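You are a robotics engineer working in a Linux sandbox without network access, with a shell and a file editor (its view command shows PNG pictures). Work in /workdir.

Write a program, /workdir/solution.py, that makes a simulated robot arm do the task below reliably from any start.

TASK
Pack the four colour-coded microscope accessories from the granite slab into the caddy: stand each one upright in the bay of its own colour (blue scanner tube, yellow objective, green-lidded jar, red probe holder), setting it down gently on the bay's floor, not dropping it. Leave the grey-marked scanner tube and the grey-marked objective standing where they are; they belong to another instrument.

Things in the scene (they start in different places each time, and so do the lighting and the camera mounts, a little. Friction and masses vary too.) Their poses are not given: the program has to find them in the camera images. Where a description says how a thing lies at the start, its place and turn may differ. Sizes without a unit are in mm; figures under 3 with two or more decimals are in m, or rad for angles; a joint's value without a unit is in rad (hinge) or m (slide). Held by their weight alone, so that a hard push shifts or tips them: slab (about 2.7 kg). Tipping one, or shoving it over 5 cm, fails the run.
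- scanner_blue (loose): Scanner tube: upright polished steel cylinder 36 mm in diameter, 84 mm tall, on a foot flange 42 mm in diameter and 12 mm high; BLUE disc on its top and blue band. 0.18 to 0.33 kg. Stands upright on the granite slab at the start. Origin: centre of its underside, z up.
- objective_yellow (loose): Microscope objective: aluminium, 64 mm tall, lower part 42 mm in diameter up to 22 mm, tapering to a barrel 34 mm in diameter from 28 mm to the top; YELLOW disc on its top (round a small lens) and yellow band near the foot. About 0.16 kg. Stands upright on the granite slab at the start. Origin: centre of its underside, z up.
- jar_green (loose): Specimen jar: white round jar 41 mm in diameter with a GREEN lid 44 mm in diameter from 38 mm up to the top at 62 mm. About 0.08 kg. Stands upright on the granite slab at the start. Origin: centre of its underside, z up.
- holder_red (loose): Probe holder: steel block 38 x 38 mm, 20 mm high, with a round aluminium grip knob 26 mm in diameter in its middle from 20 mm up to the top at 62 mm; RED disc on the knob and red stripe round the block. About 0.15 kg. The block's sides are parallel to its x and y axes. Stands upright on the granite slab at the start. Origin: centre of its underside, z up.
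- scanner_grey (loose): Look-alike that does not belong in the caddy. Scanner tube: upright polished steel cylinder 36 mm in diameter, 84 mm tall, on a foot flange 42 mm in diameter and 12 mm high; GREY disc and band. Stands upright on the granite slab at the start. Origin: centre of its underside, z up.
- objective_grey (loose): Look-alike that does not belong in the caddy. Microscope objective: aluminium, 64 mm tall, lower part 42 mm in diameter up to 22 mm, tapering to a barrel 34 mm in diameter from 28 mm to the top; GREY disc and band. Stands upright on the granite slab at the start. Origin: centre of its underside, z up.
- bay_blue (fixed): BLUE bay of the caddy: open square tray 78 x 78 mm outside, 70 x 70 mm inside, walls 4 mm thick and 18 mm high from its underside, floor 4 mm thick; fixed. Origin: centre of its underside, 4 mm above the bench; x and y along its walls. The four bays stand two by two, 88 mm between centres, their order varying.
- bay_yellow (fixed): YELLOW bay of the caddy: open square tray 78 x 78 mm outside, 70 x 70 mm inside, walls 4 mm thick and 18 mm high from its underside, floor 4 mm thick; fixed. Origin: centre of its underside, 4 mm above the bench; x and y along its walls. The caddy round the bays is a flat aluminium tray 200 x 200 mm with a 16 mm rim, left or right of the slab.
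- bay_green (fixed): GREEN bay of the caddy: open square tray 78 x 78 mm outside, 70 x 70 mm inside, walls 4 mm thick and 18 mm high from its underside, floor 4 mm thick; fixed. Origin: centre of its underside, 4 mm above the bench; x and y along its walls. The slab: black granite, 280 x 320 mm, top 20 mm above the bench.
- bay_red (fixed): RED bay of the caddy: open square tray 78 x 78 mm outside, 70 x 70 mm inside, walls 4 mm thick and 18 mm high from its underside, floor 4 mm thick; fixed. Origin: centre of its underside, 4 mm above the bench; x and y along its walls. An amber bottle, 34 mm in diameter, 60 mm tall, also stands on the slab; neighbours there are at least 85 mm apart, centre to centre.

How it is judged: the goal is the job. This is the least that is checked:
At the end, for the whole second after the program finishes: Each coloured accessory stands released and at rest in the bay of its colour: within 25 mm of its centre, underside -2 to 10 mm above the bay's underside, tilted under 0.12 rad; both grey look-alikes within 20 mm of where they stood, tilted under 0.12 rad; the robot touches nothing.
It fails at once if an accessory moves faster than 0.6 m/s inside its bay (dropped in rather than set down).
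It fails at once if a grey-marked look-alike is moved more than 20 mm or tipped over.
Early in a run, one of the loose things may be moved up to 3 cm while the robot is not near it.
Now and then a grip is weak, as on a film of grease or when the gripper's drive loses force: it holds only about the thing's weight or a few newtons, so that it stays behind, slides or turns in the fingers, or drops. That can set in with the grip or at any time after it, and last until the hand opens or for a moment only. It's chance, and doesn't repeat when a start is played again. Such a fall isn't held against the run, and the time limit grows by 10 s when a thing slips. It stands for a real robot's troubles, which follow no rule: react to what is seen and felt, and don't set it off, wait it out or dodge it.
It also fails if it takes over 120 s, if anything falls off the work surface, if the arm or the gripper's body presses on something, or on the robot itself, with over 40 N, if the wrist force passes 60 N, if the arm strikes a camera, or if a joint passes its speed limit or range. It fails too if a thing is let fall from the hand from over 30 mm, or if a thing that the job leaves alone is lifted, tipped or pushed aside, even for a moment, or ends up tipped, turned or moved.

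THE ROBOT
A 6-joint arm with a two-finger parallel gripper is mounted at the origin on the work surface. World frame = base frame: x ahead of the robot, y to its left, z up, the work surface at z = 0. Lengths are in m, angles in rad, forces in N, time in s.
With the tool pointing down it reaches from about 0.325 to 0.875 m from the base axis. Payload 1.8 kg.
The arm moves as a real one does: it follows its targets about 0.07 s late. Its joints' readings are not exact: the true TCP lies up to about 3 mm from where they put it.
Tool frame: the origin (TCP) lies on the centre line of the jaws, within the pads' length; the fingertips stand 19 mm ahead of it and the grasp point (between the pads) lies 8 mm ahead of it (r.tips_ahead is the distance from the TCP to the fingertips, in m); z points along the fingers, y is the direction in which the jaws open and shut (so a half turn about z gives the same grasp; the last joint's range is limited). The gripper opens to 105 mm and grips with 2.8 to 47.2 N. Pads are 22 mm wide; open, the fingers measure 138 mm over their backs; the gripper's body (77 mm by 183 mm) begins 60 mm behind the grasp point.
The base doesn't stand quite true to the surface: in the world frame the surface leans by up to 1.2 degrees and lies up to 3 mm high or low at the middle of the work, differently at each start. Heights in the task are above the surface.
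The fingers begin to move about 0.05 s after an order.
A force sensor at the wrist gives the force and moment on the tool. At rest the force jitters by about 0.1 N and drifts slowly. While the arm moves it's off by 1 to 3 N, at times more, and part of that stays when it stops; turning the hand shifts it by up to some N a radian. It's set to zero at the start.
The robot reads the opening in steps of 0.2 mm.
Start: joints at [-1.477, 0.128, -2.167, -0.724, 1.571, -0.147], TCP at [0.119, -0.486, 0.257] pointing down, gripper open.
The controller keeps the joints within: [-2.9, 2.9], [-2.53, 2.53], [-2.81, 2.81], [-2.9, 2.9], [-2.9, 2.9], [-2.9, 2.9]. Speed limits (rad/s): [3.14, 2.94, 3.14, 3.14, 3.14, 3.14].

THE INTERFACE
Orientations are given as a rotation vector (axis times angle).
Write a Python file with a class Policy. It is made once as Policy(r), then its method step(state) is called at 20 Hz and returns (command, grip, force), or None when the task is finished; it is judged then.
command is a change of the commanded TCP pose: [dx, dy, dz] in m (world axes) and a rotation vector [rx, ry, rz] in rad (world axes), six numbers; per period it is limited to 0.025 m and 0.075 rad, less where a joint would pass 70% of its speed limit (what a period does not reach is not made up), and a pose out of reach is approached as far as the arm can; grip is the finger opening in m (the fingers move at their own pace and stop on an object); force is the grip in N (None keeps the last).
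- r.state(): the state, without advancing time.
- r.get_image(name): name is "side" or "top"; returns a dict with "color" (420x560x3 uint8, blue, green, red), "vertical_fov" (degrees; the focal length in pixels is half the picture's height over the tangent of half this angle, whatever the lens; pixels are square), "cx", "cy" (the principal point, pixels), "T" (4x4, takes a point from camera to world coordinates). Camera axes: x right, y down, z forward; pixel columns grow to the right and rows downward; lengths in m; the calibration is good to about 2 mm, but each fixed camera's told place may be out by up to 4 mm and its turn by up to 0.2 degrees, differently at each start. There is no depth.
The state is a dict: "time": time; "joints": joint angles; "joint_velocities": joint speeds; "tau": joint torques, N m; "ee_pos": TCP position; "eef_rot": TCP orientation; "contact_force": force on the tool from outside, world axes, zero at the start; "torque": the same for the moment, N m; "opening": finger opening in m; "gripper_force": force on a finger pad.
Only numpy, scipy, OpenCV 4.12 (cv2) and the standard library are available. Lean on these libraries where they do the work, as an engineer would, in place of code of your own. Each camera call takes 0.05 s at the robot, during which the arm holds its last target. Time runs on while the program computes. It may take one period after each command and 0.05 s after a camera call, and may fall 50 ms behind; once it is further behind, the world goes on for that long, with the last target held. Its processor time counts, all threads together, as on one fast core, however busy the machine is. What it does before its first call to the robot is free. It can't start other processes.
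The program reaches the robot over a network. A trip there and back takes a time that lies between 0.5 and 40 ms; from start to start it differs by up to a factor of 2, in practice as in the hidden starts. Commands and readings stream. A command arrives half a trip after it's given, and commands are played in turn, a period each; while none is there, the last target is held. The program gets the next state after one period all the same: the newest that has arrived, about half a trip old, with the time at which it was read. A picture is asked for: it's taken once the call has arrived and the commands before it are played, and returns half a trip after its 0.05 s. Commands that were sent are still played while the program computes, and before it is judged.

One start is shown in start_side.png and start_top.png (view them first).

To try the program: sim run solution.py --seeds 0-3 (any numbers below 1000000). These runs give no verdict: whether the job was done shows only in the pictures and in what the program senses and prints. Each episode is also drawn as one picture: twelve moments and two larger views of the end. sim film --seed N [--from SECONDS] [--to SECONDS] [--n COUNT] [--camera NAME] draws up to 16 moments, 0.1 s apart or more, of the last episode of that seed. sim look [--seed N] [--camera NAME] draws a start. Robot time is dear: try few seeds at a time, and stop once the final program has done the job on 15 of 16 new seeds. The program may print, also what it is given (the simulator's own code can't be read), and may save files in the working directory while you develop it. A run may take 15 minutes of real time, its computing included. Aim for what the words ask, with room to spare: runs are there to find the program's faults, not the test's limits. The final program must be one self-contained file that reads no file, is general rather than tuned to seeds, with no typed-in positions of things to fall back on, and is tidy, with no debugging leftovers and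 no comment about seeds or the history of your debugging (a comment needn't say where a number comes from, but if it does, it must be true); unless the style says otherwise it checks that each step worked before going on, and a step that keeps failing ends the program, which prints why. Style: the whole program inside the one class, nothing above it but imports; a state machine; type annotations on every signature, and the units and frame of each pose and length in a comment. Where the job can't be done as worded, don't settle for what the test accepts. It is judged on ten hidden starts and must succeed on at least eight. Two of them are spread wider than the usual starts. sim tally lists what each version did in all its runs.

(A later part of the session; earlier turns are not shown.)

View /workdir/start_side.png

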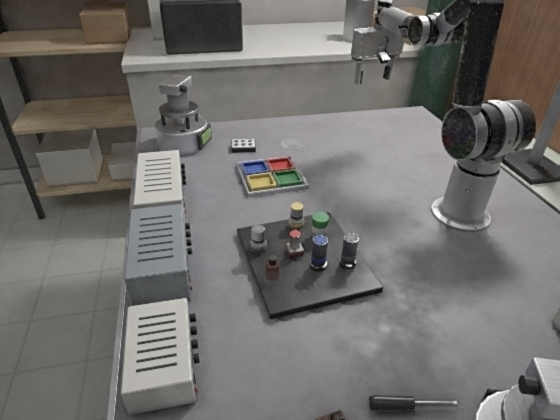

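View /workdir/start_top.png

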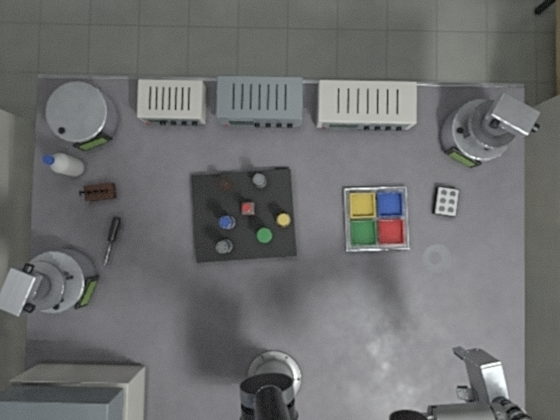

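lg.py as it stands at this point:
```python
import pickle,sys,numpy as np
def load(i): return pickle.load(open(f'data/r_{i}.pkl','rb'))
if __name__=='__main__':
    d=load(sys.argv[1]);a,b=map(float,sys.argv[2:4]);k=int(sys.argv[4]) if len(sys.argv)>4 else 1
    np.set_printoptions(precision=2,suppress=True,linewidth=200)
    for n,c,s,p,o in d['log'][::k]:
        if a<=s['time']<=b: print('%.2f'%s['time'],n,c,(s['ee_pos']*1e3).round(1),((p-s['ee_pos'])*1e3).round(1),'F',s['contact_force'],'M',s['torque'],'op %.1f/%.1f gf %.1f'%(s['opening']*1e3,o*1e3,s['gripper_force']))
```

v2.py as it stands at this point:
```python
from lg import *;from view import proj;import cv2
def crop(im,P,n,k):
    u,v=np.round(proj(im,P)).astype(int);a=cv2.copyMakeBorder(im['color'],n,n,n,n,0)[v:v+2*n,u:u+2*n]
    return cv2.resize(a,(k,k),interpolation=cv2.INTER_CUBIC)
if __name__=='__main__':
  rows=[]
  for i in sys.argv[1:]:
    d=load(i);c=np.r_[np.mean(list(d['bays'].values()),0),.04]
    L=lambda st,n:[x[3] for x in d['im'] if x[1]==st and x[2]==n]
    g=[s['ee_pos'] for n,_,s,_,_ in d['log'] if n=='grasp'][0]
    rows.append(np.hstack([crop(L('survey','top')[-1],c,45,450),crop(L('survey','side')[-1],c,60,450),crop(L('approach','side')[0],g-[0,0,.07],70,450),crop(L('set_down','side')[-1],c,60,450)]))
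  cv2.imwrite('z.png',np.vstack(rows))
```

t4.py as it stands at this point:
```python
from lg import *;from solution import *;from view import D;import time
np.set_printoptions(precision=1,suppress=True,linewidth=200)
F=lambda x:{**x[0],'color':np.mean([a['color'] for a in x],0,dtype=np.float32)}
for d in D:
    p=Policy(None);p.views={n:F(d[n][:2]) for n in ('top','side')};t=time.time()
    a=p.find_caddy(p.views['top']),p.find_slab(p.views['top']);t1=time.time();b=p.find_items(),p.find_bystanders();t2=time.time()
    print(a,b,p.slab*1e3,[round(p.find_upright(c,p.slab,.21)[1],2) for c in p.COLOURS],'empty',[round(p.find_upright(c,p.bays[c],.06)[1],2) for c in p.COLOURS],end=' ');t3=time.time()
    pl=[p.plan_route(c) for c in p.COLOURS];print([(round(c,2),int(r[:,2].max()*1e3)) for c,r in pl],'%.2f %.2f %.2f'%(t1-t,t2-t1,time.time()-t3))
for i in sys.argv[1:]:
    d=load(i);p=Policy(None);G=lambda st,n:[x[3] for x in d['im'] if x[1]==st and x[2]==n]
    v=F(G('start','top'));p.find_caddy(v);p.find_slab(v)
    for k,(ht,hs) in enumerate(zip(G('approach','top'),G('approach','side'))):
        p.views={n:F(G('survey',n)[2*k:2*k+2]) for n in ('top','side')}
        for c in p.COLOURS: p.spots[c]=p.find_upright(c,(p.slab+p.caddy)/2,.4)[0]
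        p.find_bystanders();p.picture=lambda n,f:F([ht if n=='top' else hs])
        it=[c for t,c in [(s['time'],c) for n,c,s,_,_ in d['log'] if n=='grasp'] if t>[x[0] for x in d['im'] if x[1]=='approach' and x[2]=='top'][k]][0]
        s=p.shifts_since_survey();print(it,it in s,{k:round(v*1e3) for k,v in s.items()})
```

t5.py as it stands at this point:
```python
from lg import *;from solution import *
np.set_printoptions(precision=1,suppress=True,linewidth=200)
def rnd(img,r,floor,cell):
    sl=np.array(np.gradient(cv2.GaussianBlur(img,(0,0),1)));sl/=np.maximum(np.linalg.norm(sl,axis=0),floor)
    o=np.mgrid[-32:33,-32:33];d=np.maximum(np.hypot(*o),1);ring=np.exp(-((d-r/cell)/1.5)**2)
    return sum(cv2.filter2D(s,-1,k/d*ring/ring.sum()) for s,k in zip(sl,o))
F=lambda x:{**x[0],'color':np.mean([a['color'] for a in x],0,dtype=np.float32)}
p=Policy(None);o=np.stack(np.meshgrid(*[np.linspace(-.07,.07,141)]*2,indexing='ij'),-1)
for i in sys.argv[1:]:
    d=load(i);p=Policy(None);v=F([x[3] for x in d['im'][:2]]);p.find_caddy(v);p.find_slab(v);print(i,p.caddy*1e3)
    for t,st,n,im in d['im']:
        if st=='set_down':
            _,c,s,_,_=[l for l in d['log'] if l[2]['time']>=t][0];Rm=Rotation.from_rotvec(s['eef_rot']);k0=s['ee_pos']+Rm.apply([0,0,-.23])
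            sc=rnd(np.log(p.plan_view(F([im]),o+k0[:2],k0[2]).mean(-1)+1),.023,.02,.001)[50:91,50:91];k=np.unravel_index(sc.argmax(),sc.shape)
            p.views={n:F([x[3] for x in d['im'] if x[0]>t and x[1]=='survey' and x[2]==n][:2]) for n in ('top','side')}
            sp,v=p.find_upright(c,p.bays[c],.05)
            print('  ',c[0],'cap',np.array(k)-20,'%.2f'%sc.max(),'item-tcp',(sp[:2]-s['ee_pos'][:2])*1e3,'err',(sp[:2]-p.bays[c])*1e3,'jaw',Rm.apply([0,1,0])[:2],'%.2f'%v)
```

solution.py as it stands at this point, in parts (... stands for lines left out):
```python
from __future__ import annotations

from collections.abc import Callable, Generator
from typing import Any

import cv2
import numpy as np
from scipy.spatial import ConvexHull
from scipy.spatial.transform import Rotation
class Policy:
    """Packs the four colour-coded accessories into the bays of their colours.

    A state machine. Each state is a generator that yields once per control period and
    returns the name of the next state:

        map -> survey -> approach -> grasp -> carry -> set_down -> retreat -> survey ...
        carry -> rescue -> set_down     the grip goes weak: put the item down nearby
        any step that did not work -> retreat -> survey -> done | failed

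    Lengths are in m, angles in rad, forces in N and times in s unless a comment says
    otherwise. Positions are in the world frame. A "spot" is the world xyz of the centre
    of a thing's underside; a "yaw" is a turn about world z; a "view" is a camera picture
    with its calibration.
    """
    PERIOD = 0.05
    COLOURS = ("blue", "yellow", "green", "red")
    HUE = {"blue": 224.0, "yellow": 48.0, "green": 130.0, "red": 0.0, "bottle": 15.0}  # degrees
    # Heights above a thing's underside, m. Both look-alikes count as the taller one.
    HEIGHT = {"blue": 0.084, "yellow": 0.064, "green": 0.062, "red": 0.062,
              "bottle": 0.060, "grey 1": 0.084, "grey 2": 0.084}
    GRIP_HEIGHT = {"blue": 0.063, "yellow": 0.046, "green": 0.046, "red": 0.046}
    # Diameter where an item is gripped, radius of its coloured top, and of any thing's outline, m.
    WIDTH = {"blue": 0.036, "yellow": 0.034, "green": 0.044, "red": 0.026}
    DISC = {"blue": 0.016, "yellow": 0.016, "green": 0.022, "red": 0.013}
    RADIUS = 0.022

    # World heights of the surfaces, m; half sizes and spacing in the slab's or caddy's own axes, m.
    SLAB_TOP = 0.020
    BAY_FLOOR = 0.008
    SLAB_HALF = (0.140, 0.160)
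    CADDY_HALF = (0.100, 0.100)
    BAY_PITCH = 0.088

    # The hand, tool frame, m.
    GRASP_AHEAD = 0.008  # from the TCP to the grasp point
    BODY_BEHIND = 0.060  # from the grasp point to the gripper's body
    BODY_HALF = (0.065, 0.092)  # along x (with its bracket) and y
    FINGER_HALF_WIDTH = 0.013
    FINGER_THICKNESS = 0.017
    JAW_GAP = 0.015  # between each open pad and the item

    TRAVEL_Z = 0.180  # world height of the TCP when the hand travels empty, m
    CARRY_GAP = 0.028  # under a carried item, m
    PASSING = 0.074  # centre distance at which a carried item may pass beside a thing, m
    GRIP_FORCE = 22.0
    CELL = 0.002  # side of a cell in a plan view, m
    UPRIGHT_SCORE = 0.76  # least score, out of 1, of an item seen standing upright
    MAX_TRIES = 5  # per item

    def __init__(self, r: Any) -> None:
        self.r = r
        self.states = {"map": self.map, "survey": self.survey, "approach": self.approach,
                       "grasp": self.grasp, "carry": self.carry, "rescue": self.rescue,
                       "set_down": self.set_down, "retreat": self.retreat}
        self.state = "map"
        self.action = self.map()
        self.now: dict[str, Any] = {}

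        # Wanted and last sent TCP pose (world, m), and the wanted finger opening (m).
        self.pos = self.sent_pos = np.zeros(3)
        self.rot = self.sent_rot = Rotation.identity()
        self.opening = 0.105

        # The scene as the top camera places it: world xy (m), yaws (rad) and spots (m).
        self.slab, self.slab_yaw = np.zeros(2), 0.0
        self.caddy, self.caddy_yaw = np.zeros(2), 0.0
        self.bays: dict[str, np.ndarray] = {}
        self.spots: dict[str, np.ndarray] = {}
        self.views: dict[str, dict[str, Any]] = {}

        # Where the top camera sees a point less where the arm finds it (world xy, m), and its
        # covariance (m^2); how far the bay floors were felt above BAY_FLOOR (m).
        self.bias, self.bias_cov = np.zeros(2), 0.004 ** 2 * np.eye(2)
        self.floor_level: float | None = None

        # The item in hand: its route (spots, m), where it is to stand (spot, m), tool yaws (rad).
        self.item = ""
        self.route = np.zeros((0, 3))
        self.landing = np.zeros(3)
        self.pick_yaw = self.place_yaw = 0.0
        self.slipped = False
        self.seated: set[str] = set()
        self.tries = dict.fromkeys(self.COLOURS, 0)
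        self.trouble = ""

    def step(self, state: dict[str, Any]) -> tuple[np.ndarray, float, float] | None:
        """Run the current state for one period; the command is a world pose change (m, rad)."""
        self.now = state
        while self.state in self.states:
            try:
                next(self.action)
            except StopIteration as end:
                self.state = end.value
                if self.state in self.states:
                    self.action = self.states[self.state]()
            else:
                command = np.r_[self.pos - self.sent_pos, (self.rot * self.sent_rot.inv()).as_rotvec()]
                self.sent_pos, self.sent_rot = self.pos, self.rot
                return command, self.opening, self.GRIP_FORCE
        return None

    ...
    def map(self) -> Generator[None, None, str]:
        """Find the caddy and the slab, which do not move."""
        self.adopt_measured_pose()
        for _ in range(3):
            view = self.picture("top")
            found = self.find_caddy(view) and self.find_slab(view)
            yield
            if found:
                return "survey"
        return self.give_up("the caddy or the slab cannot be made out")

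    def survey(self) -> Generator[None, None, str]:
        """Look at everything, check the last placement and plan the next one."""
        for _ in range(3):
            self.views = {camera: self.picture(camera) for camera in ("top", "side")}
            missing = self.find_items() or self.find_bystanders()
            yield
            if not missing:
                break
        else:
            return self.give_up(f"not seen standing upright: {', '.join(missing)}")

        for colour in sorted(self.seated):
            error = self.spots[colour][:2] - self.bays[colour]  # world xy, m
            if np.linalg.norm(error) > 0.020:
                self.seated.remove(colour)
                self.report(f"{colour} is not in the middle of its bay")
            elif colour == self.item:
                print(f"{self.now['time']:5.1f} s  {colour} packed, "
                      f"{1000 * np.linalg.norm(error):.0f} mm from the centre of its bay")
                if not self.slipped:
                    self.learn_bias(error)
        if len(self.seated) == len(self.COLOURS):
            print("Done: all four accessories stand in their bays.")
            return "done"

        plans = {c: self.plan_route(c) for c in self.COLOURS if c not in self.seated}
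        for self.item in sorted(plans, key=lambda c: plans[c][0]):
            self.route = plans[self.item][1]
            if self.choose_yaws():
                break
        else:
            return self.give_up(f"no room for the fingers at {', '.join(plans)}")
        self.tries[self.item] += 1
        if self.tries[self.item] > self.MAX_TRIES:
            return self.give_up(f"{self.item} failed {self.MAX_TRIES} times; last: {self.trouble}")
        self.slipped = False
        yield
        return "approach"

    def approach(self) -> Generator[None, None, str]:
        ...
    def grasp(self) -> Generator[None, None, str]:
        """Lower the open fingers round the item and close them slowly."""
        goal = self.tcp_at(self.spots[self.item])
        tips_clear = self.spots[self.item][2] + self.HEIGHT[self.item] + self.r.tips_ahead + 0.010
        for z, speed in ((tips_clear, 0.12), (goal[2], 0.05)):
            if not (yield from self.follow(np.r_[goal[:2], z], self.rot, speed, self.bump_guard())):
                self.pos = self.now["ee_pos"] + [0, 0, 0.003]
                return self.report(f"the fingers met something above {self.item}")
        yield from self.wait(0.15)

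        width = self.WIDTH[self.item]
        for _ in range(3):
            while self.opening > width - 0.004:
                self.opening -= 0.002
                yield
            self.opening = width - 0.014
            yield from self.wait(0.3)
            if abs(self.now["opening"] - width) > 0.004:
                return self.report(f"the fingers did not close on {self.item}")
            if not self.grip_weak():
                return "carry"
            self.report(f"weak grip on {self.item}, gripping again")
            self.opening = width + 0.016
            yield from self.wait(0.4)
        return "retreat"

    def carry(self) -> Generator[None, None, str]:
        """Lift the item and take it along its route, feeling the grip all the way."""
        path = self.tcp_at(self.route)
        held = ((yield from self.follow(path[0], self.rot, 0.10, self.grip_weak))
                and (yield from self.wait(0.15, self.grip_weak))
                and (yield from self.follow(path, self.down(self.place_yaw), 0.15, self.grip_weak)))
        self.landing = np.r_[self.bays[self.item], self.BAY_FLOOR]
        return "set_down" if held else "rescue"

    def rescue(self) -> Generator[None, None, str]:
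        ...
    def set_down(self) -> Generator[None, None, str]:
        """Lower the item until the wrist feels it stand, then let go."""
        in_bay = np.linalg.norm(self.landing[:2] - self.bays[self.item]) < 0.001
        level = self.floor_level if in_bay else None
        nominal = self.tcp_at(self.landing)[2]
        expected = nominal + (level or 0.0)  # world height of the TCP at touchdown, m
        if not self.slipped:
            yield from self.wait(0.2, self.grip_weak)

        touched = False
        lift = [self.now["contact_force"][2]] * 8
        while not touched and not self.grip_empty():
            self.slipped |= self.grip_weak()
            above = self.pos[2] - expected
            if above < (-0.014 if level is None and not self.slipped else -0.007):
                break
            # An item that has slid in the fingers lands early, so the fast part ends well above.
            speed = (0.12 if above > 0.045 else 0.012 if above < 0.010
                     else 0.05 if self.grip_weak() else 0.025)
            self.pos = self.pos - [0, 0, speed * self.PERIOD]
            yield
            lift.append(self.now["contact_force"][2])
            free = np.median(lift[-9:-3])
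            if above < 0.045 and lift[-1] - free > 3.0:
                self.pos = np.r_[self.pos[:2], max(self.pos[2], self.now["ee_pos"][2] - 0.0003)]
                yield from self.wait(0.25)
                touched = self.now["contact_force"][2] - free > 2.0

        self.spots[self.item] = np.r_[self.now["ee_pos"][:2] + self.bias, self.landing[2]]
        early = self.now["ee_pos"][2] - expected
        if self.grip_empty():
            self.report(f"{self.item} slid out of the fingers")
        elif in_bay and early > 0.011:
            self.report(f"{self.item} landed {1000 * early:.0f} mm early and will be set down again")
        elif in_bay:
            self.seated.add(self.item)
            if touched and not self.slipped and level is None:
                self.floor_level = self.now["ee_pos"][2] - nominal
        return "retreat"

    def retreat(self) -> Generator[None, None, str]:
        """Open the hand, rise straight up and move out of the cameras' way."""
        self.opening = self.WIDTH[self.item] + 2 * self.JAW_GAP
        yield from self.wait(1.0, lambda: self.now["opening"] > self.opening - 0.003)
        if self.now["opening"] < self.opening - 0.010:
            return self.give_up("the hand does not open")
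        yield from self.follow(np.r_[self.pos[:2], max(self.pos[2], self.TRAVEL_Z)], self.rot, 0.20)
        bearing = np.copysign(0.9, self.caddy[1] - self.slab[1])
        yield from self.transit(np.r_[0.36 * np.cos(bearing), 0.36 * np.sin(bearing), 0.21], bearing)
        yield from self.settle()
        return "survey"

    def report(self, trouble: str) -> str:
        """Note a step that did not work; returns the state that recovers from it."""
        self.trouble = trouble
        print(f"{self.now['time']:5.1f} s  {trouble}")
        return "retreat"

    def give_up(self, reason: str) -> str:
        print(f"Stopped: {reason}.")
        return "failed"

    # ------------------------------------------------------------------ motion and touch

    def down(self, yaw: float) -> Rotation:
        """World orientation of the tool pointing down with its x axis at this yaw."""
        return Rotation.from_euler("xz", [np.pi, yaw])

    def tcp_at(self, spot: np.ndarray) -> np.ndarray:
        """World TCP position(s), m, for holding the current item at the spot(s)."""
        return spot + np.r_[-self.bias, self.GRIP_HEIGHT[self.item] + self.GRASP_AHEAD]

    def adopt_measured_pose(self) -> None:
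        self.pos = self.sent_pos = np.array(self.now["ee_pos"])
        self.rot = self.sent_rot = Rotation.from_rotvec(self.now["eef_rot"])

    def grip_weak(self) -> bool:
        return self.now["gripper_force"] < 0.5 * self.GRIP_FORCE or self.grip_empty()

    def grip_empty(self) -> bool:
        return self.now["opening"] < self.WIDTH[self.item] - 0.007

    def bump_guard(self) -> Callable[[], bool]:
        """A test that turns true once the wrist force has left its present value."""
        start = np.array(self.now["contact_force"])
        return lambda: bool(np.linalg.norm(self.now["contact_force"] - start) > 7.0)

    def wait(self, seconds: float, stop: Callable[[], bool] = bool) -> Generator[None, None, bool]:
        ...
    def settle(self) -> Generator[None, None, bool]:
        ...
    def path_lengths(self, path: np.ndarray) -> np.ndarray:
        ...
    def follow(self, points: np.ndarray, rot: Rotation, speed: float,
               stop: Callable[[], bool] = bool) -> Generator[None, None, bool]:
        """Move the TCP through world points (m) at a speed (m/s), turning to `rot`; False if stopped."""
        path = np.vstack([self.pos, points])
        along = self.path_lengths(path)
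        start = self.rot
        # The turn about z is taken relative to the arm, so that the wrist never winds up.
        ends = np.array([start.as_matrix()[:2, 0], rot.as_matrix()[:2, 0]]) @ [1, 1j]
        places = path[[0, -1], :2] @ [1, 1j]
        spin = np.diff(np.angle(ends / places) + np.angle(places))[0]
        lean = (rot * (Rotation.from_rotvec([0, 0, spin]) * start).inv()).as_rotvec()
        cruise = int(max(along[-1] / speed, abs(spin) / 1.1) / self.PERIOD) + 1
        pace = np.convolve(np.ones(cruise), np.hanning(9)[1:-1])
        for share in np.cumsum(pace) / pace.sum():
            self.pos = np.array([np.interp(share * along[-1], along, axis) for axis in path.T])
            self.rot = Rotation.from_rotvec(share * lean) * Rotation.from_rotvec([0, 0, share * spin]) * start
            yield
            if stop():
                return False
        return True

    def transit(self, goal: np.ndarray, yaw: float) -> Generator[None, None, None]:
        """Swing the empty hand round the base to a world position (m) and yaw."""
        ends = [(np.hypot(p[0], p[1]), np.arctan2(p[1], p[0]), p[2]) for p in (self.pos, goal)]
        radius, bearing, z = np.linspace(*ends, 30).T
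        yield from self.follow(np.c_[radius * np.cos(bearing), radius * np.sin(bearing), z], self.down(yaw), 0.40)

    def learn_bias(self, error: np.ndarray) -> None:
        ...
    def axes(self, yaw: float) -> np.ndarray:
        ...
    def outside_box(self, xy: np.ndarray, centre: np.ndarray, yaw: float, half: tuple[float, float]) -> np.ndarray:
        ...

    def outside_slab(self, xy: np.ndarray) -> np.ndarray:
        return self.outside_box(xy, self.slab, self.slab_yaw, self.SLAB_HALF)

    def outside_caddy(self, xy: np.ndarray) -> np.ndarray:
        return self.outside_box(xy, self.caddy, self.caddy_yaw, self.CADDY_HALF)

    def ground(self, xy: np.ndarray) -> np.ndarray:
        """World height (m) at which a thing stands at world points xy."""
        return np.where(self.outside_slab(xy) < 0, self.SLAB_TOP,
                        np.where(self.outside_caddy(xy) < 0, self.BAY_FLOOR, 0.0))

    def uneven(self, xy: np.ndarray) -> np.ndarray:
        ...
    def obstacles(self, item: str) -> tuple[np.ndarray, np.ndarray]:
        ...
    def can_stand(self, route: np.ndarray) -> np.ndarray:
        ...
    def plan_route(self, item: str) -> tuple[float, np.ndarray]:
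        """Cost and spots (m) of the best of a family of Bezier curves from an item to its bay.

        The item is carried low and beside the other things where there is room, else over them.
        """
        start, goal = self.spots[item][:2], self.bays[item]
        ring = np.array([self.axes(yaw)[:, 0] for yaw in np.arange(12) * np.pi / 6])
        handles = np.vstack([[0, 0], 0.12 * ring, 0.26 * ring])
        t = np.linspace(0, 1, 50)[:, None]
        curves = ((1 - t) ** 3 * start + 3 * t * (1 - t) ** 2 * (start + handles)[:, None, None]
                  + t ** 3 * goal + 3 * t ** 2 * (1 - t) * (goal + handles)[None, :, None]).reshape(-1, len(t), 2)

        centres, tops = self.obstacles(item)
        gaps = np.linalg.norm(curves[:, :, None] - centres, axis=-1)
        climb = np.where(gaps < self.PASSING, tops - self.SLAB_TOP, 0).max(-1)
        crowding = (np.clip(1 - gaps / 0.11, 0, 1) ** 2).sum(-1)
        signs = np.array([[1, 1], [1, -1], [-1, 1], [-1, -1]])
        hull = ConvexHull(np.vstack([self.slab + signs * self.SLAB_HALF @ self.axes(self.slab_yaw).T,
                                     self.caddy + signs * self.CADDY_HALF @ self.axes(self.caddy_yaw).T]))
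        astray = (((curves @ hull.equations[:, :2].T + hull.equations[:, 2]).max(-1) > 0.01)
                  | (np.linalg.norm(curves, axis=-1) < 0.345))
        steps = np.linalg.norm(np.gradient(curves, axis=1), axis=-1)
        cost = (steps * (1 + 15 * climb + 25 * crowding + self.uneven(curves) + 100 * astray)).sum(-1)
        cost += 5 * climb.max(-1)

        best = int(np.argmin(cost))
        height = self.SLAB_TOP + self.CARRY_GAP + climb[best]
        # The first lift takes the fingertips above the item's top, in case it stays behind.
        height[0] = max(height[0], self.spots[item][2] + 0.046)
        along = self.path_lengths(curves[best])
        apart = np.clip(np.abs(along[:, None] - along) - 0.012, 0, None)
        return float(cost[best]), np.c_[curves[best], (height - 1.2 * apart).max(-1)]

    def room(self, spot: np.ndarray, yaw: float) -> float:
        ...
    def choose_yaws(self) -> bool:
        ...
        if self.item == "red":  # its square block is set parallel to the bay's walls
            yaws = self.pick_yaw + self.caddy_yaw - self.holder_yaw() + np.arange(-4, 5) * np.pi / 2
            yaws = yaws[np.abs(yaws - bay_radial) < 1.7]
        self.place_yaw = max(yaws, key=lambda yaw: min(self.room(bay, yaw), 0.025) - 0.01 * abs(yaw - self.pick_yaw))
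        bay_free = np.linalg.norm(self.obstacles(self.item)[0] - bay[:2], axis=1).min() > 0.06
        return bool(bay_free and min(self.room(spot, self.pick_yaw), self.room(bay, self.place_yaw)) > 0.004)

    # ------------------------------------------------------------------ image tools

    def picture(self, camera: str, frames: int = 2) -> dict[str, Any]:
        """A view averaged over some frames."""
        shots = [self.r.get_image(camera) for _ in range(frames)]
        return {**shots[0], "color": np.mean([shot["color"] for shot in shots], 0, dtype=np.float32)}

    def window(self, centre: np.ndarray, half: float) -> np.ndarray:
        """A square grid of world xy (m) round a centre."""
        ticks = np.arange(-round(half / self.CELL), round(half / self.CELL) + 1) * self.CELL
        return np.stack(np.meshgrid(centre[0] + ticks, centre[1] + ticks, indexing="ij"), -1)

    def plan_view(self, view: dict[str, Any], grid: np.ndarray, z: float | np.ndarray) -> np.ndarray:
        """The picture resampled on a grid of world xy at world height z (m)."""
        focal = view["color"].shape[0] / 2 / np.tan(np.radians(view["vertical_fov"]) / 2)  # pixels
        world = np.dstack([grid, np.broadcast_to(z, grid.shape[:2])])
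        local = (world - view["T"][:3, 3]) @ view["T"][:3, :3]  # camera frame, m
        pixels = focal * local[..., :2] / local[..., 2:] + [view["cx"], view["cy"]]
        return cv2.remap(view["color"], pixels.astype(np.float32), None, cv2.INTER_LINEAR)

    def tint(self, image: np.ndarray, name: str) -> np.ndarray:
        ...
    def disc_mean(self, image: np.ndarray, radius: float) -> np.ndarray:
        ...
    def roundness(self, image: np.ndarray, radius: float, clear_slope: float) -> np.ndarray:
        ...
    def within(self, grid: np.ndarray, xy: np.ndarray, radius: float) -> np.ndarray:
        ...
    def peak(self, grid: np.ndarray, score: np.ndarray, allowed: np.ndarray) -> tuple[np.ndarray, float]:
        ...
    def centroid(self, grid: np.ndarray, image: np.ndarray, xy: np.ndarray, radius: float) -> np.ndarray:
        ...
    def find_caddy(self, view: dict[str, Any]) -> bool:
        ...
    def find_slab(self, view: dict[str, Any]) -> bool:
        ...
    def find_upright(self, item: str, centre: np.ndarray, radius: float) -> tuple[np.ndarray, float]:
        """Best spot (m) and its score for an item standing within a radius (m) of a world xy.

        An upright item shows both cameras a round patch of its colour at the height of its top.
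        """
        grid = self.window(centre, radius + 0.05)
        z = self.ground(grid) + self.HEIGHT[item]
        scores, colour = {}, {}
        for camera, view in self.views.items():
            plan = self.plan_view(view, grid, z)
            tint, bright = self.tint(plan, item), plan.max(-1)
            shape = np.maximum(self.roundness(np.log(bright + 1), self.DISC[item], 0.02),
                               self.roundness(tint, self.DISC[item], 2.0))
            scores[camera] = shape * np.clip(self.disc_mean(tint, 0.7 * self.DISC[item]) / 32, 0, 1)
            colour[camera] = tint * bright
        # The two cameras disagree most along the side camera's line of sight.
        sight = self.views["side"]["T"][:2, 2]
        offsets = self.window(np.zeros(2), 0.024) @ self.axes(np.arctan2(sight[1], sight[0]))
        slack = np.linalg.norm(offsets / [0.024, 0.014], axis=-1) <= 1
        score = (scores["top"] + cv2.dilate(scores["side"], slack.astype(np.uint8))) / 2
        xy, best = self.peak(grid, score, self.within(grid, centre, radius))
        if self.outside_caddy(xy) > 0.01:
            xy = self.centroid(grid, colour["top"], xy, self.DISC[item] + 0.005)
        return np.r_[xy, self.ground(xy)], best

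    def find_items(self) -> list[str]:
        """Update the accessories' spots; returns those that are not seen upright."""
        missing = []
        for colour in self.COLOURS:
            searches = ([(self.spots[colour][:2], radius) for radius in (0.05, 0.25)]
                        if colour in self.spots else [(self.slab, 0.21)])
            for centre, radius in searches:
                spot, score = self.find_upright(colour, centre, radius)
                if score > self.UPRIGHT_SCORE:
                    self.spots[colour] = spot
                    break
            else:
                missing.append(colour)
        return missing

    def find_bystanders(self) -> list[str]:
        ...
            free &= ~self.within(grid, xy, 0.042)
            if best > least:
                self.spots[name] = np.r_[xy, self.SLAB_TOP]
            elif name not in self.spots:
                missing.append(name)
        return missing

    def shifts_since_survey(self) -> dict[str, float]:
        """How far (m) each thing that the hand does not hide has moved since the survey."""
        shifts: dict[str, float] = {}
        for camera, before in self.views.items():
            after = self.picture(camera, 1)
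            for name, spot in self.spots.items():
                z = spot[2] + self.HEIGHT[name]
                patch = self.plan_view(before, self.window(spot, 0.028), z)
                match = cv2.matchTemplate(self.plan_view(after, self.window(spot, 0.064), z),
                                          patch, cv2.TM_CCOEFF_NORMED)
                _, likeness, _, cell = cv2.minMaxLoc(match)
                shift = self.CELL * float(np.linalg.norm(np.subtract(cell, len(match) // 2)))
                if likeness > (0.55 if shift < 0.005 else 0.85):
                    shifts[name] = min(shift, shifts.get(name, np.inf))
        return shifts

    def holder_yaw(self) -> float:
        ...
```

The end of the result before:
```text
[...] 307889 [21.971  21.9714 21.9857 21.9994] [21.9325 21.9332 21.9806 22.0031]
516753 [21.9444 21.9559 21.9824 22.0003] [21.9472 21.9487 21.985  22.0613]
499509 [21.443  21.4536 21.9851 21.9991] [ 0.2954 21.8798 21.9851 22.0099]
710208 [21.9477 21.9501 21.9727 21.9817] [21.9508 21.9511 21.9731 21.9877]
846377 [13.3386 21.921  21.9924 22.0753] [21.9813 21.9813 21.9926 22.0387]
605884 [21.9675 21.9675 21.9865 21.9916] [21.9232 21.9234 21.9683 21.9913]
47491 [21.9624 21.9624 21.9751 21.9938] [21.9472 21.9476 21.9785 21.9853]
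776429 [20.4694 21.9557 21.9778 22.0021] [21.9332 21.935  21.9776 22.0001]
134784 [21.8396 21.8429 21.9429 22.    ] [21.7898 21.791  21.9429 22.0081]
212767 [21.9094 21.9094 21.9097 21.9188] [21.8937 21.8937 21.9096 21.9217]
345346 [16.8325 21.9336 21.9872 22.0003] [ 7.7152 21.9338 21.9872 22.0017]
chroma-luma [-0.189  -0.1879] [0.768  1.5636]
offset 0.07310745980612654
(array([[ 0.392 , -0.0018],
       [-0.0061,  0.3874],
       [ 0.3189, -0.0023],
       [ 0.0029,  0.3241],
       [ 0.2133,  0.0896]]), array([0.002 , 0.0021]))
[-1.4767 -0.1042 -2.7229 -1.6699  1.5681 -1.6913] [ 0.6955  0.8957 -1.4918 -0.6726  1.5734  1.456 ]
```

```bash
cd /workdir; python3 - <<'E'
s=open('solution.py').read()
def rep(a,b,n=1):
    global s
    assert s.count(a)>=1,a
    s=s.replace(a,b)
rep("from collections.abc import","from collections import deque\nfrom collections.abc import")
rep("""        any step that did not work""","""        survey -> pick_fallen -> stand_up -> set_down     a dropped item lies on its side
        any step that did not work""")
rep("""    RADIUS = 0.022
""","""    RADIUS = 0.022
    # Each item as a stack of cylinders from its underside up: (upper end, radius, coloured), m.
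    PROFILE = {"blue": ((0.012, 0.021, 0), (0.025, 0.018, 0), (0.035, 0.018, 1), (0.084, 0.018, 0)),
               "yellow": ((0.009, 0.021, 0), (0.017, 0.021, 1), (0.025, 0.021, 0), (0.064, 0.017, 0)),
               "green": ((0.038, 0.0205, 0), (0.062, 0.022, 1)),
               "red": ((0.006, 0.020, 0), (0.014, 0.020, 1), (0.020, 0.020, 0), (0.062, 0.013, 0))}
""")
rep("""    BAY_FLOOR = 0.008
""","""    BAY_FLOOR = 0.008
    BAY_RIM = 0.022
""")
rep("""    JAW_GAP = 0.015  # between each open pad and the item
""","""    JAW_GAP = 0.015  # between each open pad and the item
    WRIST_BEHIND = 0.205  # from the grasp point to the link that holds the wrist
    WRIST_LINK = 0.213  # that link's length, back towards the base
""")
rep("""    UPRIGHT_SCORE = 0.76  # least score, out of 1, of an item seen standing upright
""","")
rep(""""set_down": self.set_down, "retreat": self.retreat}""",""""set_down": self.set_down, "retreat": self.retreat,
                       "pick_fallen": self.pick_fallen, "stand_up": self.stand_up}""")
rep("""        self.now: dict[str, Any] = {}
""","""        self.now: dict[str, Any] = {}
        self.pad_forces: deque[float] = deque(maxlen=3)
""")
rep("""        self.now = state
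""","""        self.now = state
        self.pad_forces.append(state["gripper_force"])
""")
rep("""        self.views: dict[str, dict[str, Any]] = {}
""","""        self.views: dict[str, dict[str, Any]] = {}
        self.views_without_item: dict[str, dict[str, Any]] = {}
""")
rep("np.zeros(2), 0.004 ** 2","np.array([0.0025, 0.003]), 0.004 ** 2")
rep("""        self.pick_yaw = self.place_yaw = 0.0
""","""        self.pick_yaw = self.place_yaw = self.place_tilt = 0.0
""")
rep("""            missing = self.find_items() or self.find_bystanders()
            yield
            if not missing:
                break
""","""            missing = self.find_items() or self.find_bystanders()
            yield
            if not missing:
                break
            if missing == [self.item] and look > 0:
                self.seated.discard(self.item)
                return "pick_fallen"
""")
rep("""        for _ in range(3):
            self.views =""","""        for look in range(3):
            self.views =""")
rep("""        self.tries[self.item] += 1
        if self.tries[self.item] > self.MAX_TRIES:
            return self.give_up(f"{self.item} failed {self.MAX_TRIES} times; last: {self.trouble}")
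        self.slipped = False
        yield
        return "approach"
""","""        self.views_without_item = {camera: self.erase_item(view) for camera, view in self.views.items()}
        yield
        return "approach" if self.begin_try() else "failed"
""")
a=s.index("        width = self.WIDTH[self.item]\n        for _ in range(3):");b=s.index("    def carry(")
s=s[:a].rstrip()+'\n        return "carry" if (yield from self.close_hand()) else "retreat"\n\n'+s[b:]
rep("""    def report(self,""",'''    def pick_fallen(self) -> Generator[None, None, str]:
        """Grip an item that lies on its side, with the hand leaning over its top end."""
        grip, heading, pitch, score = self.find_fallen()
        if score < 0.45:
            return self.give_up(f"{self.item} is seen neither standing nor lying")
        self.report(f"{self.item} lies on its side")
        self.spots[self.item] = np.r_[grip[:2], self.ground(grip[:2])]
        lean = self.plan_righting(grip, heading, pitch)
        if lean is None:
            return self.give_up(f"{self.item} lies where the hand has no room to stand it up")
        if not self.begin_try():
            return "failed"
        yield

        self.opening = self.WIDTH[self.item] + 2 * self.JAW_GAP + 0.008
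        rot = self.down(self.pick_yaw, lean)
        goal = grip + np.r_[-self.bias, 0.002] - rot.apply([0, 0, self.GRASP_AHEAD])
        yield from self.transit(np.r_[goal[:2], self.TRAVEL_Z + 0.03], self.pick_yaw)
        yield from self.follow(np.r_[goal[:2], self.TRAVEL_Z], rot, 0.10)
        if not (yield from self.settle()):
            return self.report(f"the arm did not arrive over {self.item}")
        for above, speed in ((0.045, 0.12), (0.012, 0.04), (0.0, 0.015)):
            if not (yield from self.follow(goal + [0, 0, above], rot, speed, self.bump_guard())):
                self.pos = self.now["ee_pos"] + [0, 0, 0.003]
                if self.pos[2] > goal[2] + 0.014:
                    return self.report(f"the fingers met something above {self.item}")
                break
        yield from self.wait(0.15)
        return "stand_up" if (yield from self.close_hand()) else "retreat"

    def stand_up(self) -> Generator[None, None, str]:
        """Lift the lying item, take it to a free place and turn it upright there."""
        upright = self.down(self.place_yaw, self.place_tilt)
        goal = self.tcp_at(self.landing, upright)
        yield from self.follow(np.r_[self.pos[:2], self.TRAVEL_Z], self.rot, 0.15, self.grip_empty)
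        if not self.grip_empty():
            yield from self.follow(self.pos, self.down(self.pick_yaw), 0.15, self.grip_empty)
        if not self.grip_empty():
            yield from self.transit(np.r_[goal[:2], self.TRAVEL_Z], self.place_yaw, 0.25)
        if not self.grip_empty():
            yield from self.follow(self.pos, upright, 0.15, self.grip_empty)
        if not self.grip_empty() and not (yield from self.settle()):
            self.report(f"the hand did not turn {self.item} all the way")
        return "set_down"

    def begin_try(self) -> bool:
        """Count a try at the current item; False once there have been too many."""
        self.slipped = False
        self.tries[self.item] += 1
        if self.tries[self.item] > self.MAX_TRIES:
            self.give_up(f"{self.item} failed {self.MAX_TRIES} times; last: {self.trouble}")
        return self.tries[self.item] <= self.MAX_TRIES

    def report(self,''')
rep("nominal = self.tcp_at(self.landing)[2]","nominal = self.tcp_at(self.landing, self.rot)[2]")
a=s.index("    def down(self");b=s.index("    def adopt_measured_pose")
s=s[:a]+'''    def down(self, yaw: float, tilt: float = 0.0) -> Rotation:
        """World orientation of the tool pointing down, x at this yaw, fingers tilted towards x."""
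        return Rotation.from_euler("yxz", [tilt, np.pi, yaw])

    def tcp_at(self, spot: np.ndarray, rot: Rotation | None = None) -> np.ndarray:
        """World TCP position(s), m, for holding the current item upright at the spot(s)."""
        fingers = np.array([0, 0, -1.0]) if rot is None else rot.apply([0, 0, 1])
        return spot + np.r_[-self.bias, self.GRIP_HEIGHT[self.item]] - self.GRASP_AHEAD * fingers

'''+s[b:]
rep("""        return self.now["gripper_force"] < 0.5 * self.GRIP_FORCE or self.grip_empty()
""","""        return (self.pad_forces[-1] < 0.5 * self.GRIP_FORCE or max(self.pad_forces) < 0.85 * self.GRIP_FORCE
                or self.grip_empty())
""")
rep("""    def bump_guard(""",'''    def close_hand(self) -> Generator[None, None, bool]:
        """Close slowly on the item, again if the grip is weak; False if it is not held."""
        width = self.WIDTH[self.item]
        for _ in range(3):
            while self.opening > width - 0.004:
                self.opening -= 0.002
                yield
            self.opening = width - 0.014
            yield from self.wait(0.3)
            if abs(self.now["opening"] - width) > 0.005:
                self.report(f"the fingers did not close on {self.item}")
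                return False
            if not self.grip_weak():
                return True
            self.report(f"weak grip on {self.item}, gripping again")
            self.opening = width + 0.016
            yield from self.wait(0.4)
        return False

    def bump_guard(''')
a=s.index("        start = self.rot\n");b=s.index("        pace = ")
s=s[:a]+'''        start = self.rot
        # The turn about z is taken relative to the arm, so that the wrist never winds up.
        x_axes = np.array([start.apply([1, 0, 0]), rot.apply([1, 0, 0])]) @ [1, 1j, 0]
        places = path[[0, -1]] @ [1, 1j, 0]
        spin = np.diff(np.angle(x_axes / places) + np.angle(places))[0]
        lean = ((Rotation.from_euler("z", spin) * start).inv() * rot).as_rotvec()  # tool frame
        cruise = int(max(along[-1] / speed, np.linalg.norm([spin, *lean]) / 1.1) / self.PERIOD) + 1
'''+s[b:]
rep("Rotation.from_rotvec(share * lean) * Rotation.from_rotvec([0, 0, share * spin]) * start",'Rotation.from_euler("z", share * spin) * start * Rotation.from_rotvec(share * lean)')
rep('''    def transit(self, goal: np.ndarray, yaw: float) -> Generator[None, None, None]:
        """Swing the empty hand round the base to a world position (m) and yaw."""''','''    def transit(self, goal: np.ndarray, yaw: float, speed: float = 0.40) -> Generator[None, None, None]:
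        """Swing the hand round the base at a speed (m/s) to a world position (m) and yaw."""''')
rep("z], self.down(yaw), 0.40)","z], self.down(yaw), speed)")
rep("""        bearing = np.copysign(0.9""","""        x_axis = self.rot.apply([1, 0, 0])
        if abs(x_axis[2]) > 0.05:
            yield from self.follow(self.pos, self.down(np.arctan2(x_axis[1], x_axis[0])), 0.20)
        bearing = np.copysign(0.9""")
rep("""        signs = np.array([[1, 1], [1, -1], [-1, 1], [-1, -1]])
        hull = ConvexHull(np.vstack([self.slab + signs * self.SLAB_HALF @ self.axes(self.slab_yaw).T,
                                     self.caddy + signs * self.CADDY_HALF @ self.axes(self.caddy_yaw).T]))
        astray = (((curves @ hull.equations[:, :2].T + hull.equations[:, 2]).max(-1) > 0.01)
                  | (np.linalg.norm(curves, axis=-1) < 0.345))
""","""        astray = (self.outside_work_area(curves) > 0.01) | (np.linalg.norm(curves, axis=-1) < 0.365)
""")
rep("""    def ground(self""",'''    def outside_work_area(self, xy: np.ndarray) -> np.ndarray:
        """Distance (m) of world points beyond the uncluttered ground of slab, caddy and base."""
        signs = np.array([[1, 1], [1, -1], [-1, 1], [-1, -1]])
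        hull = ConvexHull(np.vstack([self.slab + signs * self.SLAB_HALF @ self.axes(self.slab_yaw).T,
                                     self.caddy + signs * self.CADDY_HALF @ self.axes(self.caddy_yaw).T, [0, 0]]))
        return (xy @ hull.equations[:, :2].T + hull.equations[:, 2]).max(-1)

    def ground(self''')
rep("""    # ------------------------------------------------------------------ image tools
""",'''    def leaning_room(self, grips: np.ndarray, rot: Rotation) -> np.ndarray:
        """Least gap (m) round a leaning hand and wrist, for each world grasp point (m)."""
        side = self.WIDTH[self.item] / 2 + self.JAW_GAP + self.FINGER_THICKNESS / 2
        # Spheres that cover the fingers, body, bracket and wrist: x, y, z from the grasp point, radius.
        hand = np.array([[0, y, z, 0.013] for y in (-side, side) for z in (-0.012, -0.035)]
                        + [[0, y, z, 0.030] for y in np.linspace(-0.07, 0.07, 5) for z in (-0.08, -0.115)]
                        + [[-0.045, 0, -0.07, 0.022], [0, 0, -0.16, 0.035], [0, 0, -self.WRIST_BEHIND, 0.040]])
        points = grips[:, None] + rot.apply(hand[:, :3])
        wrist = points[:, -1]
        link = np.cross(rot.apply([0, 0, 1]), np.cross([0, 0, 1], wrist))
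        link /= np.linalg.norm(link, axis=1, keepdims=True)
        arm = wrist[:, None] - link[:, None] * self.WRIST_LINK * np.array([[0.33], [0.67], [1.0]])
        points, radii = np.hstack([points, arm]), np.r_[hand[:, 3], 0.040, 0.045, 0.060]

        xy, z = points[..., :2], points[..., 2]
        centres, tops = self.obstacles(self.item)
        solids = [(np.linalg.norm(xy - centre, axis=-1) - self.RADIUS, top) for centre, top in zip(centres, tops)]
        solids += [(self.outside_slab(xy), self.SLAB_TOP), (self.outside_caddy(xy), self.BAY_RIM),
                   (0 * z, 0.0), (0.10 - self.outside_work_area(xy), 0.14)]
        gaps = [np.hypot(beside.clip(0), (z - top).clip(0)) - radii for beside, top in solids]
        from_base = np.linalg.norm(arm[:, -1, :2], axis=1) - 0.16
        return np.minimum(np.min(gaps, (0, 2)), from_base)

    def plan_righting(self, grip: np.ndarray, heading: float, pitch: float) -> float | None:
        """Choose how to stand a lying item up; returns the hand's tilt for the pick, None if none fits.

        `grip` is the world point (m) to grip it at; its top points to `heading`, `pitch` above level.
        The hand picks it leaning one way and puts it down leaning the other way, across the arm.
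        """
        places = self.window(self.slab, 0.36)[::15, ::15].reshape(-1, 2)
        reach = np.linalg.norm(places, axis=1)
        apart = np.linalg.norm(places[:, None] - self.obstacles(self.item)[0], axis=-1).min(1)
        places = places[(reach > 0.40) & (reach < 0.70) & (apart > 0.085) & (self.outside_work_area(places) < -0.03)
                        & (np.abs(self.outside_slab(places)) > 0.04) & (self.outside_caddy(places) > 0.05)]
        spots = np.c_[places, self.ground(places)]
        bearings = np.arctan2(places[:, 1], places[:, 0])
        best, chosen = 0.0, None
        for sign, yaw in ((1, heading), (-1, heading + np.pi)):
            if abs(np.angle(np.exp(1j * yaw) / complex(*grip[:2]))) > 2.2:
                continue
            for lean in np.radians([45, 35, 25, 15, 0]):
                rest = np.pi / 2 - pitch - lean  # the tilt that brings the item upright
                pick_room = self.leaning_room(grip[None], self.down(yaw, -sign * lean))[0]
                if pick_room < 0.003 or rest > np.radians(78):
                    continue
                tilt = sign * min(rest, np.radians(66))
                for across in np.radians(np.r_[-135:-44:15, 45:136:15]):
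                    near = np.abs(np.abs(across - bearings) - np.pi / 2) < 0.2
                    if not near.any():
                        continue
                    room = self.leaning_room(spots[near] + [0, 0, self.GRIP_HEIGHT[self.item]], self.down(across, tilt))
                    merit = np.where(room > 0.012, 0.1 + room.clip(0, 0.025) + 2 * min(pick_room, 0.012)
                                     - 0.02 * abs(tilt) - 0.02 * np.linalg.norm(places[near] - grip[:2], axis=1), 0)
                    if merit.max() > best:
                        best, chosen, self.landing = merit.max(), -sign * lean, spots[near][np.argmax(merit)]
                        self.pick_yaw, self.place_yaw, self.place_tilt = yaw, across, tilt
        return chosen

    # ------------------------------------------------------------------ image tools
''')
a=s.index("    def plan_view(");b=s.index("    def tint(")
s=s[:a]+'''    def project(self, view: dict[str, Any], points: np.ndarray) -> np.ndarray:
        """Pixel column and row of world points (m)."""
        focal = view["color"].shape[0] / 2 / np.tan(np.radians(view["vertical_fov"]) / 2)  # pixels
        local = (points - view["T"][:3, 3]) @ view["T"][:3, :3]  # camera frame, m
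        return (focal * local[..., :2] / local[..., 2:] + [view["cx"], view["cy"]]).astype(np.float32)

    def plan_view(self, view: dict[str, Any], grid: np.ndarray, z: float | np.ndarray) -> np.ndarray:
        """The picture resampled on a grid of world xy at world height z (m)."""
        world = np.dstack([grid, np.broadcast_to(z, grid.shape[:2])])
        return cv2.remap(view["color"], self.project(view, world), None, cv2.INTER_LINEAR)

    def erase_item(self, view: dict[str, Any]) -> dict[str, Any]:
        """The view with the current item painted out."""
        spot = self.spots[self.item]
        corners = [spot + [*(0.032 * self.axes(yaw)[:, 0]), z]
                   for yaw in np.arange(8) * np.pi / 4 for z in (-0.003, self.HEIGHT[self.item] + 0.003)]
        outline = cv2.convexHull(self.project(view, np.array(corners)).round().astype(np.int32))
        mask = cv2.fillConvexPoly(np.zeros(view["color"].shape[:2], np.uint8), outline, 1)
        return {**view, "color": cv2.inpaint(view["color"].astype(np.uint8), mask, 3, cv2.INPAINT_TELEA)}

'''+s[b:]
rep("0.7 * self.DISC[item]) / 32","0.7 * self.DISC[item]) / 18")
rep("if score > self.UPRIGHT_SCORE:","# An item that was felt to land in its bay needs less proof than one that was lost.\n                if score > (0.70 if colour in self.seated and radius < 0.1 else 0.80):")
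rep("""    def shifts_since_survey(""",'''    def lying_scores(self, poses: np.ndarray, evidence: dict[str, np.ndarray]) -> np.ndarray:
        """How well both cameras show the current item at each of some poses.

        A pose is the world xyz (m) of the item's middle, its top's heading and its pitch (rad).
        """
        length = self.HEIGHT[self.item]
        ends, radii, coloured = np.array(self.PROFILE[self.item]).T
        stations = np.arange(0.002, length, 0.004)
        part = np.searchsorted(ends, stations)
        radii, coloured = radii[part], coloured[part] > 0
        heading, pitch = poses[:, 3], poses[:, 4]
        axis = np.c_[np.cos(heading) * np.cos(pitch), np.sin(heading) * np.cos(pitch), np.sin(pitch)]
        total = np.zeros(len(poses))
        for camera, view in self.views.items():
            across = np.cross(axis, view["T"][:3, 3] - poses[:, :3])
            across /= np.linalg.norm(across, axis=1, keepdims=True)
            facing = np.cross(across, axis)
            rim = np.stack([np.cos(a) * facing + np.sin(a) * across for a in (-0.8, 0, 0.8)], 1)
            skin = ((poses[:, None, :3] + (stations - length / 2)[:, None] * axis[:, None])[:, :, None]
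                    + radii[:, None, None] * rim[:, None])
            pixels = self.project(view, skin.reshape(len(poses), -1, 3))
            seen = cv2.remap(evidence[camera], pixels, None, cv2.INTER_LINEAR).reshape(len(poses), -1, 3, 2).mean(2)
            changed, tinted = seen[..., 0], seen[..., 1]
            total += changed.mean(1) + 0.6 * (tinted[:, coloured].mean(1) - tinted[:, ~coloured].mean(1))
        return total / 3.2

    def find_fallen(self) -> tuple[np.ndarray, float, float, float]:
        """World grip point (m), heading, pitch and score of the current item lying on its side."""
        evidence = {}
        for camera, view in self.views.items():
            now, before = view["color"], self.views_without_item[camera]["color"].astype(np.float32)
            change = now - before * np.median(now) / np.median(before)
            # A patch that has only got darker may be a shadow, so it counts for less.
            lighter = change.mean(-1)
            recoloured = np.linalg.norm(now - before * (now.sum(-1) / (before.sum(-1) + 1))[..., None], axis=-1)
            changed = np.max([(lighter - 4) / 20, np.minimum((-lighter - 4) / 30, 0.6), (recoloured - 5) / 15], 0)
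            evidence[camera] = np.dstack([changed.clip(0, 1), (self.tint(now, self.item) / 45).clip(0, 1)])

        grid = self.window(self.spots[self.item], 0.25)
        maps = [self.plan_view({**view, "color": evidence[camera][..., 0]}, grid, self.ground(grid) + 0.025)
                for camera, view in self.views.items()]
        rough, _ = self.peak(grid, self.disc_mean(maps[0], 0.022) * self.disc_mean(maps[1], 0.022),
                             np.linalg.norm(grid, axis=-1) > 0.34)
        # On the caddy an item may lie on the walls, or slant with one end down in a bay.
        postures = ([(0.042, 0.0), (0.033, 0.3), (0.036, 0.65), (0.036, -0.25)] if self.outside_caddy(rough) < 0.02
                    else [])
        if self.outside_caddy(rough) > -0.02:
            postures.append((self.ground(rough) + 0.020, 0.0))
        shifts = self.window(rough, 0.036)[::3, ::3].reshape(-1, 2)
        poses = np.array([[*xy, z, heading, pitch] for xy in shifts for z, pitch in postures
                          for heading in np.arange(24) * np.pi / 12])
        pose = poses[np.argmax(self.lying_scores(poses, evidence))]
        poses = pose + np.array([[*xy, 0, turn, 0] for xy in self.window(np.zeros(2), 0.006).reshape(-1, 2)
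                                 for turn in np.linspace(-0.25, 0.25, 11)])
        scores = self.lying_scores(poses, evidence)
        *middle, heading, pitch = poses[np.argmax(scores)]
        axis = np.r_[np.cos(pitch) * self.axes(heading)[:, 0], np.sin(pitch)]
        grip = middle + axis * (self.GRIP_HEIGHT[self.item] - self.HEIGHT[self.item] / 2)
        return grip, heading, pitch, float(scores.max())

    def shifts_since_survey(''')
open('solution.py','w').write(s)
E
cat > t7.py <<'E'
from lg import *;from solution import *;from v2 import crop;import time
np.set_printoptions(precision=3,suppress=True,linewidth=200)
F=lambda x:{**x[0],'color':np.mean([a['color'] for a in x],0,dtype=np.float32)}
rows=[]
for arg in sys.argv[1:]:
    i,*T=arg.split(':');d=load(i);p=Policy(None);v=F([x[3] for x in d['im'][:2]]);p.find_caddy(v);p.find_slab(v)
    tend=float(T[0]) if T else 1e9;L=[l for l in d['log'] if l[2]['time']<tend]
    p.item=L[-1][1];ta=[l[2]['time'] for l in L if l[0]=='approach'][-1]
    V=lambda t:{n:F([x[3] for x in d['im'] if x[0]<t and x[1]=='survey' and x[2]==n][-2:]) for n in ('top','side')}
    p.views=V(ta)
    for c in p.COLOURS: p.spots[c]=p.find_upright(c,(p.slab+p.caddy)/2,.4)[0]
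    p.find_bystanders();p.views_without_item={n:p.erase_item(v) for n,v in p.views.items()}
    p.views=V(tend);p.spots[p.item]=[l[2]['ee_pos'] for l in L if l[0] in('carry','rescue','set_down')][-1]*[1,1,0]
    up=p.find_upright(p.item,p.spots[p.item][:2],.25)[1]
    t=time.time();g,h,pi,sc=p.find_fallen();t1=time.time();le=p.plan_righting(g,h,pi)
    print(i,p.item,'up %.2f'%up,g,round(h,2),pi,'score %.2f'%sc,'lean',le,p.landing,np.degrees([p.pick_yaw,p.place_yaw,p.place_tilt]),'%.2f %.2f'%(t1-t,time.time()-t1))
    ax=np.array([np.cos(h)*np.cos(pi),np.sin(h)*np.cos(pi),np.sin(pi)]);f=g-ax*p.GRIP_HEIGHT[p.item];col=[]
    for n,v in p.views.items():
        a=crop({**v,'color':v['color'].astype(np.uint8)},g,40,320);c=np.round(p.project(v,g));uv=((p.project(v,np.array([f,f+ax*p.HEIGHT[p.item],g]))-c+40.5)*4).astype(int)
        cv2.arrowedLine(a,tuple(uv[0]),tuple(uv[1]),(255,0,255),1);cv2.circle(a,tuple(uv[2]),3,(0,255,255),1);col.append(a)
    rows.append(np.vstack(col))
cv2.imwrite('z.png',np.hstack(rows))
E
python3 t7.py 5197830960 5197794969 5197795008; python3 t4.py; python3 t5.py 217556 307889 516753 499509 710208 846377 605884 47491 776429 134784 212767 345346 | awk '/cap/{print $1,$NF}' | sort -k2 | head -6
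```

View /workdir/z.png

```text
5197830960 blue up 0.46 [ 0.732 -0.066  0.02 ] 0.1 0.0 score 0.58 lean None [0. 0. 0.] [0. 0. 0.] 0.17 0.01
5197794969 red up 0.73 [0.65  0.321 0.045] 0.31 0.65 score 0.72 lean -0.6108652381980153 [0.579 0.132 0.   ] [ 17.865 -75.     17.758] 0.28 0.03
5197795008 yellow up 0.74 [0.635 0.107 0.02 ] 1.41 0.0 score 0.63 lean None [0. 0. 0.] [0. 0. 0.] 0.15 0.01
(True, True) ([], []) [ 533.2 -156.6] [0.99, 1.0, 0.96, 0.99] empty [0.36, 0.51, 0.54, 0.47] [(2.57, 132), (1.08, 108), (3.67, 132), (0.62, 66)] 0.46 0.42 0.08
(True, True) ([], []) [ 550.6 -309.5] [0.99, 0.99, 0.98, 0.98] empty [0.37, 0.53, 0.57, 0.63] [(1.35, 110), (2.23, 132), (1.09, 132), (1.92, 110)] 0.41 0.45 0.07
(True, True) ([], []) [482.6 278.3] [1.0, 1.0, 0.97, 1.0] empty [0.4, 0.48, 0.38, 0.61] [(1.19, 66), (2.95, 132), (0.57, 66), (0.61, 66)] 0.42 0.46 0.08
(True, True) ([], []) [ 451.  -166.2] [0.99, 0.99, 0.93, 0.99] empty [0.4, 0.54, 0.6, 0.53] [(0.42, 66), (3.51, 132), (2.81, 132), (0.57, 66)] 0.43 0.44 0.08
(True, True) ([], []) [ 499.7 -191. ] [0.99, 1.0, 0.95, 0.99] empty [0.45, 0.54, 0.56, 0.53] [(2.98, 110), (2.37, 132), (0.5, 66), (2.04, 110)] 0.41 0.47 0.08
(True, True) ([], []) [553.3 148.6] [1.0, 1.0, 1.0, 1.0] empty [0.32, 0.53, 0.42, 0.62] [(1.02, 66), (2.26, 132), (2.71, 132), (2.99, 132)] 0.32 0.30 0.06
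(True, True) ([], []) [546.4  97. ] [1.0, 1.0, 0.99, 1.0] empty [0.28, 0.56, 0.4, 0.63] [(2.39, 110), (2.09, 110), (1.03, 66), (0.69, 66)] 0.27 0.41 0.09
(True, True) ([], []) [ 543.6 -269.7] [0.99, 1.0, 0.93, 0.99] empty [0.44, 0.47, 0.58, 0.51] [(0.97, 132), (2.33, 132), (1.02, 66), (0.63, 66)] 0.28 0.36 0.08
g 0.72
g 0.81
g 0.84
b 0.86
g 0.90
r 0.90
```

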